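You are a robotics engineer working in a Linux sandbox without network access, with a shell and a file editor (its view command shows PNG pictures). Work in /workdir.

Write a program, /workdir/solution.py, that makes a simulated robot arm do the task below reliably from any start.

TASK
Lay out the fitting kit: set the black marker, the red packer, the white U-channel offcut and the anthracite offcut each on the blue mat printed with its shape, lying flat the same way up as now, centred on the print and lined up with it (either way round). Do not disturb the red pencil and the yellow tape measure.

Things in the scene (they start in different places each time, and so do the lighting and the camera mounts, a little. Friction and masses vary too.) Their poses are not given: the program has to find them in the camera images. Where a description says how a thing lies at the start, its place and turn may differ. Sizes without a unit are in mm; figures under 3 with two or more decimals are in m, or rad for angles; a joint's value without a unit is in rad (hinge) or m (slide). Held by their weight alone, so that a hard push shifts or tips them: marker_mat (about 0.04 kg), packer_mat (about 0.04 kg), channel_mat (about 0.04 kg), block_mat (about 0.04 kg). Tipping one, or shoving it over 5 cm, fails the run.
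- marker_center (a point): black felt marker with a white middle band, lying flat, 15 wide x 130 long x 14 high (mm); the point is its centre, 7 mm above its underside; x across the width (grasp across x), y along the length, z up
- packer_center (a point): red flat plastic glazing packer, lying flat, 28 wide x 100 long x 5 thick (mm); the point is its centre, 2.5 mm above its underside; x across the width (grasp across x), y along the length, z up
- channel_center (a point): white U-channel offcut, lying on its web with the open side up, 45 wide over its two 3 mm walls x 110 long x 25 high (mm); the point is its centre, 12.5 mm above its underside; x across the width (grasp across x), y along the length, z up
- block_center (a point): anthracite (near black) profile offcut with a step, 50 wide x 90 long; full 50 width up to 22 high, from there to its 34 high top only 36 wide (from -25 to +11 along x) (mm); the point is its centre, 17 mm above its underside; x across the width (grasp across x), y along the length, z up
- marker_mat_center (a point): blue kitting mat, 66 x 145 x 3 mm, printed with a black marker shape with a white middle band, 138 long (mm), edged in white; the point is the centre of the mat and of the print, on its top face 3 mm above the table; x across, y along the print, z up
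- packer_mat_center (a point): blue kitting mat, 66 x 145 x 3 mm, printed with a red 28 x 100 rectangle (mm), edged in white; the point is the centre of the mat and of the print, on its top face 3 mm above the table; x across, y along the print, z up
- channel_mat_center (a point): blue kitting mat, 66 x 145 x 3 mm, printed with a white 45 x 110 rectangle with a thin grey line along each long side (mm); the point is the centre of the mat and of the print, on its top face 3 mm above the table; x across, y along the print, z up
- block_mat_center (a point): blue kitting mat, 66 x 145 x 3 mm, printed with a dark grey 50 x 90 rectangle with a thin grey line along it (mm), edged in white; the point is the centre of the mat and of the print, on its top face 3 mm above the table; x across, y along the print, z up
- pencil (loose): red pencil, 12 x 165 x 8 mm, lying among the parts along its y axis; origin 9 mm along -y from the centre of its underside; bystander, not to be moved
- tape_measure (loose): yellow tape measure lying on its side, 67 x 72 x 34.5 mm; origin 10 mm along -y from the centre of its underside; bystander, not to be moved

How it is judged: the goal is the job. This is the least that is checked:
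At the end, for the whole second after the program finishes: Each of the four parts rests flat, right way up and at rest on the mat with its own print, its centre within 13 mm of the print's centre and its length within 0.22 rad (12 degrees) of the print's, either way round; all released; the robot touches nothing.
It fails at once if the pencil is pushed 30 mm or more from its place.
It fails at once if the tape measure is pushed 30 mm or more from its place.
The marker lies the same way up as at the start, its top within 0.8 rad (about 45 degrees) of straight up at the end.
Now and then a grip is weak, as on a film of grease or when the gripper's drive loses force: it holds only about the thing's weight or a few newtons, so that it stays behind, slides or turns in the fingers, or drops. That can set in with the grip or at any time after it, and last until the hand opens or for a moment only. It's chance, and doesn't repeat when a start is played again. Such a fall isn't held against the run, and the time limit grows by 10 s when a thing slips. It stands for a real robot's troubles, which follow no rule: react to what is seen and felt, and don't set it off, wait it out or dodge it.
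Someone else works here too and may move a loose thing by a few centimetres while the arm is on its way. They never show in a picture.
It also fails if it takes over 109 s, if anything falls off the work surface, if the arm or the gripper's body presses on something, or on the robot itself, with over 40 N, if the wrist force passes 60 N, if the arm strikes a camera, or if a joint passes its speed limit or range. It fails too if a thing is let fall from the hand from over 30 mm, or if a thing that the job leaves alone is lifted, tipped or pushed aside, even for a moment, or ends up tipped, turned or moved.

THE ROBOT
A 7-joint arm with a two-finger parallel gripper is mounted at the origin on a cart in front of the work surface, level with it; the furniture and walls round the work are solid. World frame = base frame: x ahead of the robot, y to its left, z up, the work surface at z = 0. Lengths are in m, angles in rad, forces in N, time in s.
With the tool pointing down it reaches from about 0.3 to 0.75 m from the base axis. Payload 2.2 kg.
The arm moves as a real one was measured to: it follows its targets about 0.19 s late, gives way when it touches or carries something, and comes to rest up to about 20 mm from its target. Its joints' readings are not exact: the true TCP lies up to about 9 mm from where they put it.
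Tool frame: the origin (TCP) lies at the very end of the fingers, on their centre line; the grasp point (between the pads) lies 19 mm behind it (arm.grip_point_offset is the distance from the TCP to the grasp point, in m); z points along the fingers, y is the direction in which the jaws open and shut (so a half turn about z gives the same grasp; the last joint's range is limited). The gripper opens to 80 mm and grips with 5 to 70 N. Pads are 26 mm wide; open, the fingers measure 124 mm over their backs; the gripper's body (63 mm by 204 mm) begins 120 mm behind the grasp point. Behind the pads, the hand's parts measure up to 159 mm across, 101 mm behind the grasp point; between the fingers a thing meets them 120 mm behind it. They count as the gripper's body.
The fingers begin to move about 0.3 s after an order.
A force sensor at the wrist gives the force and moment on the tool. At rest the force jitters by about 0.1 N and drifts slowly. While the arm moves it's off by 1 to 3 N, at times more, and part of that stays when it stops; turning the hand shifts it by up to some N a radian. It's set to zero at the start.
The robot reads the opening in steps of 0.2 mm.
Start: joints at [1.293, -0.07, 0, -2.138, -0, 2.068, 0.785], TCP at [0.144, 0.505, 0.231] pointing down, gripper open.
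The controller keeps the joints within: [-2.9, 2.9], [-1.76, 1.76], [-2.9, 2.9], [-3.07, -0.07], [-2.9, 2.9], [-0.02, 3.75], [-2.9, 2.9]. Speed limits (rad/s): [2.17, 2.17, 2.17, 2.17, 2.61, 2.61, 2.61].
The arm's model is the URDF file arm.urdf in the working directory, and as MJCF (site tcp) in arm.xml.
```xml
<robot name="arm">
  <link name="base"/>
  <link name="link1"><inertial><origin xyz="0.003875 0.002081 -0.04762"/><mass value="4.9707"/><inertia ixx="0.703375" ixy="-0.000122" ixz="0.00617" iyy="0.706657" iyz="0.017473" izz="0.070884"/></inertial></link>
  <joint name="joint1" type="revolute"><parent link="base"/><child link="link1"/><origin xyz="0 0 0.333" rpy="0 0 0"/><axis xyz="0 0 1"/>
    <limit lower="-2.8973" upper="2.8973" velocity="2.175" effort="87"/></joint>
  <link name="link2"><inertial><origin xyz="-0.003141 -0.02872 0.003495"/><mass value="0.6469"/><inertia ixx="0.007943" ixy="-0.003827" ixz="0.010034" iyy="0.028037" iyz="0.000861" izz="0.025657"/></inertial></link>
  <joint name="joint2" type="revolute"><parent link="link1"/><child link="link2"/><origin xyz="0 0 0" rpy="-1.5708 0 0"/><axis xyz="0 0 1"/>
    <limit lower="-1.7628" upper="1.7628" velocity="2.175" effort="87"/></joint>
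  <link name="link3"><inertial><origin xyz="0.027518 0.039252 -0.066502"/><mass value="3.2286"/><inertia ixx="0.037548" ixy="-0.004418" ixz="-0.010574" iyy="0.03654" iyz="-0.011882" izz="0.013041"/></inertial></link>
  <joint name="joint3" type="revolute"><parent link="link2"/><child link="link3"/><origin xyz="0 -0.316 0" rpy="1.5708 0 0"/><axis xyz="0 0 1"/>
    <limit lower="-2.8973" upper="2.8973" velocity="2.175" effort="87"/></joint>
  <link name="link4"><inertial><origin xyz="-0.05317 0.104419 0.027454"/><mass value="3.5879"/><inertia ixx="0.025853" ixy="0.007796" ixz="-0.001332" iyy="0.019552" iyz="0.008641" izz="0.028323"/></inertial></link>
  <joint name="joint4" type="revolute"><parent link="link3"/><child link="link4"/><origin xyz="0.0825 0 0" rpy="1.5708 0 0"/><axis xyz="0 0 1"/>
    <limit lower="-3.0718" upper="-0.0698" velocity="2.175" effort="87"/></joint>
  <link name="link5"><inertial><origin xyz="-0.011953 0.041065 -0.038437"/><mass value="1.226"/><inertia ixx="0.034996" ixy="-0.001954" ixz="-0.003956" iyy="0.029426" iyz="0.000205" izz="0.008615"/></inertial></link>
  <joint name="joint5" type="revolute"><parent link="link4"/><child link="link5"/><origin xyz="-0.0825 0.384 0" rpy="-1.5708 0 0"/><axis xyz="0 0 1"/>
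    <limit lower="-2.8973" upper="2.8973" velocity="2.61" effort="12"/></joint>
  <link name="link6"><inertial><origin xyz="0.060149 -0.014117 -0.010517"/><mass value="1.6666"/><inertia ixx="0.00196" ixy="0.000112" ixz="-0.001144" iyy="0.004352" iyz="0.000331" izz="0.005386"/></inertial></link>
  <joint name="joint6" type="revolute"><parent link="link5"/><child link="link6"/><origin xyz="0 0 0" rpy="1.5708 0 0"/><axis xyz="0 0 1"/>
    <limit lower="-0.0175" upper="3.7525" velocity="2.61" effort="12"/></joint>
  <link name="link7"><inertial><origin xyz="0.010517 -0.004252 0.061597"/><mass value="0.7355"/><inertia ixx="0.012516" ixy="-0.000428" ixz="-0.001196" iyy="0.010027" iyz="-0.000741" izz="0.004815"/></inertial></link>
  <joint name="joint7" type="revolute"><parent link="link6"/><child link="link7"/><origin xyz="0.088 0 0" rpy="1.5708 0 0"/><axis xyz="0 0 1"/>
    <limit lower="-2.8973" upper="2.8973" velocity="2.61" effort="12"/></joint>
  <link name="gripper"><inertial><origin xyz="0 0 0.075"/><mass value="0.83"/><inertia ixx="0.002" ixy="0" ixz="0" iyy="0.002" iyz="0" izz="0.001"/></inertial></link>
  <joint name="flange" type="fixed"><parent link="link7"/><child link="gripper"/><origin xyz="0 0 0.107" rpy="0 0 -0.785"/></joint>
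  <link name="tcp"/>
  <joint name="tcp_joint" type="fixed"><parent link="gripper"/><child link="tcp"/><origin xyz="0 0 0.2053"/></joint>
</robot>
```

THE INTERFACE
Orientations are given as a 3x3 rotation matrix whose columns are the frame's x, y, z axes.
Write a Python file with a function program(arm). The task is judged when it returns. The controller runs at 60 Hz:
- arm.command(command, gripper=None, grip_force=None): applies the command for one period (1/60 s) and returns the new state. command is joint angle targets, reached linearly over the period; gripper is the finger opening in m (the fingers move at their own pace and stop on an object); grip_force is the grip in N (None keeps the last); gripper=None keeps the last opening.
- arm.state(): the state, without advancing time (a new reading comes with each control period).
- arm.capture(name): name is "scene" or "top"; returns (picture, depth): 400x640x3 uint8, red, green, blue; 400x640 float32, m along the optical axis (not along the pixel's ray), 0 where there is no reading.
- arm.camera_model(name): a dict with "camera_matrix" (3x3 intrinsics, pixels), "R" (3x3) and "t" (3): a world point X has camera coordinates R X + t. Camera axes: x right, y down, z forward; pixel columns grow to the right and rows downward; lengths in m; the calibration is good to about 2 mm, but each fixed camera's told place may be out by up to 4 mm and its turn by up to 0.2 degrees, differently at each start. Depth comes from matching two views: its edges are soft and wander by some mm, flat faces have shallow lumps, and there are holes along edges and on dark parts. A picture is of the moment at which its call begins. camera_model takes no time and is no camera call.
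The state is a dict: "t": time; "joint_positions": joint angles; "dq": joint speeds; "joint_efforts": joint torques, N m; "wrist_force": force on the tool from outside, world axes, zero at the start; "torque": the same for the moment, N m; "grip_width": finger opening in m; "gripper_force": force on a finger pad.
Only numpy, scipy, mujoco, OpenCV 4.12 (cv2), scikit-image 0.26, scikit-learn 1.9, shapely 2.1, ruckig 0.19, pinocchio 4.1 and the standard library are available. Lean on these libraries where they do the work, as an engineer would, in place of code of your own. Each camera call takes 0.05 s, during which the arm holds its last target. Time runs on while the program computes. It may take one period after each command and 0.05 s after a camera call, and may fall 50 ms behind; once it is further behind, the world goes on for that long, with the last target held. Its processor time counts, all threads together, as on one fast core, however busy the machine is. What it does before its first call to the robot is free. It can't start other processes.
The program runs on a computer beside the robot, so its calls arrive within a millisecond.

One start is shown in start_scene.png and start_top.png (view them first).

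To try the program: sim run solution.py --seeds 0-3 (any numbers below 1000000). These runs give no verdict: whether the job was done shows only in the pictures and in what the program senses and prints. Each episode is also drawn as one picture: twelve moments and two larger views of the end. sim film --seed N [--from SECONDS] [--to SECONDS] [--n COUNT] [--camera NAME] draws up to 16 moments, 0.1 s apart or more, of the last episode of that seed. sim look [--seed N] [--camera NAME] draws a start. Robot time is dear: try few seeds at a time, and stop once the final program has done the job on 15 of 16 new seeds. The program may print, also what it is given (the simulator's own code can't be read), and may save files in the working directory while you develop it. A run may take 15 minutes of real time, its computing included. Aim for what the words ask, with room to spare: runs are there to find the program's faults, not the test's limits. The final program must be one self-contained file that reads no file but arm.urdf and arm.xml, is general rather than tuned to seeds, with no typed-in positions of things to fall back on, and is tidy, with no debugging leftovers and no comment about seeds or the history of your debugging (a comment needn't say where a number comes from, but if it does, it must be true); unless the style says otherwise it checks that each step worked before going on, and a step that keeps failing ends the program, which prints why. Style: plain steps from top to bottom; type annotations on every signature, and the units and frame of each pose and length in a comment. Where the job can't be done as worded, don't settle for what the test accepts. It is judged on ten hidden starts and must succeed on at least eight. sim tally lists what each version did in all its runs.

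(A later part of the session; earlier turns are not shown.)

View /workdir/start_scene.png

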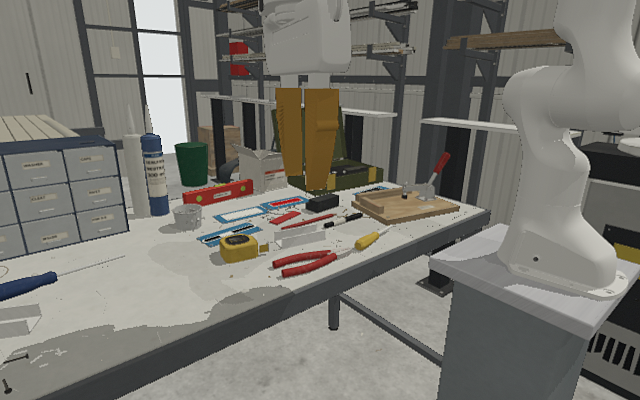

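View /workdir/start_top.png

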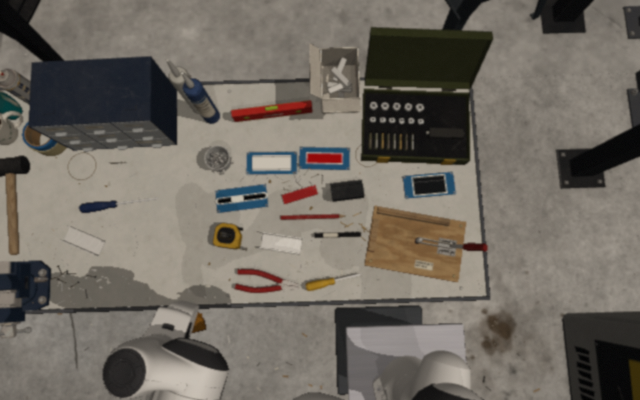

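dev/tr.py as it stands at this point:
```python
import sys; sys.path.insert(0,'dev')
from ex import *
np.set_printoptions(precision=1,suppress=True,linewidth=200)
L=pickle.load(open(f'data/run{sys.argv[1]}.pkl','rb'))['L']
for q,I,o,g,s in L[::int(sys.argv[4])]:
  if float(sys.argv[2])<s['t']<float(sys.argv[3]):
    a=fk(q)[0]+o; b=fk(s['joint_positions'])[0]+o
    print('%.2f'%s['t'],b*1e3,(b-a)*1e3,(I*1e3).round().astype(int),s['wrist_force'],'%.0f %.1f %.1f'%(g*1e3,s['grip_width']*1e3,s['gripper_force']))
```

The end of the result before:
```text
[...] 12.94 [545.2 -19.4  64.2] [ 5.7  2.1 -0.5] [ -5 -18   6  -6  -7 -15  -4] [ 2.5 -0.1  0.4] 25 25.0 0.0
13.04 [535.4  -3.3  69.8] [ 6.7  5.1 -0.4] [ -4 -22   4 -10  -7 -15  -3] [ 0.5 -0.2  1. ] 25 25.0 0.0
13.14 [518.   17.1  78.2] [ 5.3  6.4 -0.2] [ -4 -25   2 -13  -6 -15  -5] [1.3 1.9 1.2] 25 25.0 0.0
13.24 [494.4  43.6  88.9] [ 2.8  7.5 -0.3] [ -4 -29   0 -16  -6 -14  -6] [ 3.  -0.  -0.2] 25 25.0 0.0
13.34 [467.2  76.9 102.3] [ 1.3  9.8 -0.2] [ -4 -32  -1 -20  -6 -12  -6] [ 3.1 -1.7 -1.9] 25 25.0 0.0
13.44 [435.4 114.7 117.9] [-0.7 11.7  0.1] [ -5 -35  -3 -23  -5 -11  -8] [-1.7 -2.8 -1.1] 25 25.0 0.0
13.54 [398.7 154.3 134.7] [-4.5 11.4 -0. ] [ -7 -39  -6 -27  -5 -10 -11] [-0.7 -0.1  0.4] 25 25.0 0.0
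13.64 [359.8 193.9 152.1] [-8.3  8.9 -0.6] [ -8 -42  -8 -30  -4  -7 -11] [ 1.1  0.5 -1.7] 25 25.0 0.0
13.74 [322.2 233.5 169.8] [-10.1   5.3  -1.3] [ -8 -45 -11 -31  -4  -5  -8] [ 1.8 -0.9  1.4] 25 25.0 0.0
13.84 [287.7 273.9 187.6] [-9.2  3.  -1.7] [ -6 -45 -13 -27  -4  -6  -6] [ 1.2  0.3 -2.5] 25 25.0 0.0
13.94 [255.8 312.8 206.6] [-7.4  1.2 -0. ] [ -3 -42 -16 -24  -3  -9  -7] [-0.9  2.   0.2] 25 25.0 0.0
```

```bash
cd /workdir; python3 dev/tr.py 1 47.7 49.8 4; echo; python3 dev/tr.py 1 57.5 58.6 2; cp $(sim film --seed 1 --from 48.3 --to 49.8 --n 8 | grep -o '/workdir.*png') pics/m.png
```

View /workdir/pics/m.png

View /workdir/pics/film_18_1.png

```text
47.75 [407.3 280.    2.4] [-1.3 -0.5 -0.5] [ 11   0 -15   9  -6   8  -4] [-0.2  0.1  0.3] 40 40.0 0.0
47.82 [408.1 280.4   1.1] [-0.5 -0.  -0.5] [ 11   0 -15   9  -6   8  -4] [-0.3 -0.6  1.3] 40 40.0 0.6
47.88 [408.4 280.6   0.7] [ 0.  0. -0.] [ 11   0 -16   9  -6   8  -4] [-3.  -1.8  5.3] 40 40.0 2.4
47.95 [408.7 280.8   1. ] [ 0.3  0.2 -0.4] [ 11   0 -16   9  -6   7  -4] [-3.  -1.9  2.3] 40 40.0 2.0
48.02 [410.8 282.3   2.9] [2.1 1.4 2. ] [ 11   0 -16   9  -6   7  -4] [0.2 0.1 0.9] 0 40.0 0.0
48.08 [412.4 283.3   4.1] [3.7 2.5 3.1] [ 11   1 -16   8  -6   7  -4] [1.3 0.3 0.8] 0 40.0 0.0
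48.15 [412.2 283.2   3.8] [3.5 2.4 2.8] [ 11   1 -16   6  -6   7  -4] [ 0.2 -0.2  0.3] 0 40.0 0.0
48.22 [411.8 283.    3.1] [3.1 2.1 2.1] [ 11   2 -16   5  -6   7  -4] [ 0.9  0.1 -0.1] 0 40.0 0.0
48.28 [411.5 282.8   2.5] [2.9 2.  1.6] [ 11   2 -16   3  -6   7  -4] [ 0.3 -0.1 -0. ] 0 38.9 0.0
48.35 [411.4 282.7   2.3] [2.7 1.9 1.3] [ 11   1 -16   2  -6   7  -4] [0.1 0.1 0.1] 0 33.8 0.1
48.42 [411.3 282.7   2.2] [2.6 1.8 1.3] [ 11   1 -16   0  -6   7  -4] [0.2 0.1 0.3] 0 27.6 0.7
48.48 [411.3 282.6   2.2] [2.6 1.8 1.2] [ 11   0 -16  -1  -6   7  -4] [0.3 0.1 1. ] 0 25.1 25.0
48.55 [411.3 282.6   2.2] [2.6 1.8 1.2] [ 11   0 -16  -3  -6   7  -4] [0.5 0.2 1. ] 0 25.1 25.0
48.62 [411.1 282.5   2.1] [2.5 1.7 1.1] [ 11   0 -16  -4  -6   7  -4] [0.2 0.1 0.8] 0 24.8 7.7
48.68 [410.7 282.2   1.8] [2.  1.4 0.8] [ 11  -1 -16  -6  -6   7  -4] [ 0.4 -0.  -0. ] 0 27.4 1.5
48.75 [409.9 281.7   1.3] [1.2 0.9 0.3] [ 11  -1 -16  -7  -6   7  -4] [0.7 0.1 0.2] 0 27.6 1.3
48.82 [409.4 281.4   0.9] [ 0.7  0.5 -0. ] [ 11  -2 -16  -7  -6   7  -4] [0.1 0.1 0.8] 0 27.6 1.4
48.88 [409.4 281.4   0.9] [ 0.7  0.5 -0.1] [ 11  -2 -16  -8  -6   7  -4] [0.3 0.2 0.9] 0 27.7 1.3
48.95 [409.4 281.4   0.9] [ 0.7  0.5 -0.7] [ 11  -3 -16  -8  -6   7  -4] [ 0.2 -0.   0.9] 0 27.7 1.2
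49.02 [409.7 281.6   1.5] [ 1.   0.7 -2.1] [ 11  -4 -16  -9  -6   6  -5] [ 0.2 -0.3 -0.7] 0 27.6 1.1
49.08 [411.  282.5   4. ] [ 2.4  1.7 -3.4] [ 11  -6 -16 -10  -6   3  -5] [-0.  -0.9 -0.5] 0 27.1 1.2
49.15 [412.5 283.4   9.2] [0.2 0.1 1.5] [ 11  -8 -16 -10  -6   2  -5] [ 0.6 -0.7 -0.4] 40 18.0 0.0
49.22 [411.7 282.8  16.3] [-0.7 -0.5  8.6] [ 11  -6 -16 -10  -6   3  -5] [-0.2 -1.   1.3] 40 5.7 0.0
49.28 [410.5 282.1  18.1] [-1.8 -1.2 10.5] [ 11  -4 -16 -10  -6   6  -5] [1.8 1.1 3.5] 40 1.4 0.0
49.35 [406.2 279.2  11.6] [-6.1 -4.1  4. ] [ 11  -2 -16  -9  -6   8  -5] [-1.1 -0.  -0.4] 40 0.5 0.0
49.42 [406.3 279.3   5.2] [-6.1 -4.  -2.5] [ 11   1 -16  -6  -6  10  -5] [-2.1 -1.4  3.8] 40 0.5 3.3
49.48 [409.7 281.5   5.1] [-2.6 -1.8 -2.5] [ 11   1 -16  -4  -6  10  -5] [-1.  -1.   2.4] 40 2.6 2.0
49.55 [413.2 283.8   7.9] [0.9 0.5 0.3] [ 11   1 -15  -2  -6   8  -5] [0.5 0.8 1.6] 40 8.2 0.0
49.62 [413.8 284.3   8.3] [1.5 0.9 0.7] [ 11   1 -15  -2  -6   6  -5] [-0.1  0.3  0.7] 40 14.6 0.0
49.68 [413.  283.7   7.3] [ 0.6  0.4 -0.3] [ 11   1 -15  -1  -6   4  -5] [-0.1 -0.8 -0.4] 40 21.1 0.0
49.75 [412.5 283.3   6.5] [ 0.1  0.  -1.2] [ 11   1 -15  -1  -6   2  -5] [ 0.1 -0.8 -0. ] 40 27.7 0.0

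57.51 [419.  285.4   4. ] [3.3 2.2 2.9] [ 12   0 -10   6  11   8 -12] [0.8 0.7 1.2] 0 33.9 0.0
57.54 [419.2 285.5   4.1] [3.4 2.2 3. ] [ 12   0 -10   6  11   8 -12] [-0.1  0.2  0.6] 0 33.9 0.0
57.58 [419.1 285.5   4. ] [3.3 2.2 2.9] [ 12   0 -10   5  11   8 -12] [0.3 0.6 0.2] 0 33.9 0.0
57.61 [418.9 285.4   3.7] [3.2 2.1 2.6] [ 12   0 -10   4  11   8 -12] [-0.1  0.3  0.1] 0 33.9 0.0
57.64 [418.8 285.3   3.4] [3.  2.  2.3] [ 12   1 -10   4  11   8 -12] [0.  0.3 0. ] 0 33.9 0.0
57.67 [418.6 285.2   3.1] [2.9 1.9 2. ] [ 12   1 -10   3  11   8 -12] [ 0.4 -0.   0.1] 0 33.9 0.0
57.71 [418.5 285.1   2.9] [2.8 1.8 1.8] [ 12   1 -10   2  11   8 -12] [0.5 0.4 0.3] 0 33.6 0.0
57.74 [418.4 285.    2.7] [2.7 1.8 1.7] [ 12   1 -10   2  11   8 -12] [0.4 0.4 0.1] 0 31.8 0.0
57.77 [418.4 285.    2.6] [2.6 1.7 1.6] [ 12   1 -10   1  11   8 -12] [0.3 0.3 0.1] 0 29.3 0.0
57.81 [418.3 285.    2.6] [2.6 1.7 1.5] [ 12   1 -10   0  11   8 -12] [0.7 0.3 0.4] 0 26.3 4.5
57.84 [418.3 285.    2.6] [2.6 1.7 1.5] [ 12   0 -10   0  11   8 -12] [0.5 0.1 0.4] 0 23.4 20.8
57.88 [418.3 285.    2.6] [2.6 1.7 1.5] [ 12   0 -10  -1  11   8 -12] [0.4 0.2 0.5] 0 21.9 25.0
57.91 [418.3 285.    2.6] [2.6 1.7 1.5] [ 12   0 -10  -2  11   8 -12] [0.4 0.3 0.6] 0 21.7 25.0
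57.94 [418.3 284.9   2.5] [2.5 1.7 1.5] [ 12   0 -10  -2  11   8 -12] [0.5 0.3 0.9] 0 21.7 25.0
57.98 [418.3 284.9   2.5] [2.5 1.7 1.4] [ 12   0 -10  -3  11   8 -12] [0.5 0.5 1.1] 0 21.7 25.0
58.01 [418.3 284.9   2.5] [2.5 1.6 1.4] [ 12   0 -10  -4  11   8 -12] [0.4 0.4 1.1] 0 21.7 25.0
58.04 [418.2 284.9   2.5] [2.5 1.6 1.4] [ 12   0 -10  -4  11   8 -12] [0.4 0.6 1.4] 0 21.7 25.0
58.08 [418.2 284.9   2.5] [2.5 1.6 1.4] [ 12   0 -10  -5  11   8 -12] [0.5 0.3 1.5] 34 21.7 25.0
58.11 [418.2 284.9   2.5] [2.4 1.6 1.4] [ 12   0 -10  -6  11   8 -12] [0.6 0.5 1.7] 34 21.7 25.0
58.14 [418.2 284.9   2.4] [2.4 1.6 1.4] [ 12   0 -10  -6  11   8 -12] [0.6 0.4 1.8] 34 21.7 25.0
58.17 [418.1 284.8   2.4] [2.4 1.6 1.3] [ 12  -1 -10  -7  11   8 -12] [0.7 0.5 2.1] 34 21.7 25.0
58.21 [418.1 284.8   2.4] [2.4 1.6 1.3] [ 12  -1 -10  -8  11   8 -12] [0.7 0.6 1.9] 34 21.7 25.0
58.24 [418.1 284.8   2.4] [2.4 1.5 1.3] [ 12  -1 -10  -8  11   8 -12] [0.8 0.6 2.1] 34 21.7 25.0
58.27 [418.1 284.8   2.4] [2.3 1.5 1.3] [ 12  -1 -10  -9  11   8 -12] [0.8 0.6 2.4] 34 21.7 25.0
58.31 [418.1 284.8   2.4] [2.3 1.5 1.3] [ 12  -1 -10 -10  11   8 -12] [0.8 0.7 2.3] 34 21.9 25.0
58.34 [418.  284.8   2.4] [2.3 1.5 1.3] [ 12  -1 -10 -10  11   8 -12] [0.9 0.8 2.7] 34 21.9 25.0
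58.38 [418.  284.8   2.4] [2.3 1.5 1.3] [ 12  -1 -10 -11  11   8 -12] [0.8 0.9 2.6] 34 23.1 15.8
58.41 [418.  284.8   2.3] [2.2 1.5 1.2] [ 12  -1 -10 -11  11   8 -12] [0.8 1.  2.9] 34 25.4 6.4
58.44 [417.9 284.7   2.3] [2.2 1.4 1.2] [ 12  -1 -10 -12  11   8 -12] [0.9 0.9 1.5] 34 28.1 0.2
58.48 [417.4 284.4   1.9] [1.7 1.1 0.9] [ 12  -1 -10 -13  11   8 -12] [-0.2 -0.2  0.7] 34 30.8 0.0
58.51 [416.6 283.8   1.4] [0.8 0.5 0.3] [ 12  -1 -10 -13  11   8 -12] [-0.3  0.5  0.9] 34 32.4 0.5
58.54 [416.  283.5   1. ] [ 0.3  0.2 -0.1] [ 12  -2 -10 -13  11   8 -12] [0.8 1.5 2.4] 34 33.2 1.4
58.58 [416.  283.5   1. ] [ 0.3  0.2 -0.1] [ 12  -2 -10 -13  11   8 -12] [1.2 1.8 3. ] 34 33.6 1.2
```

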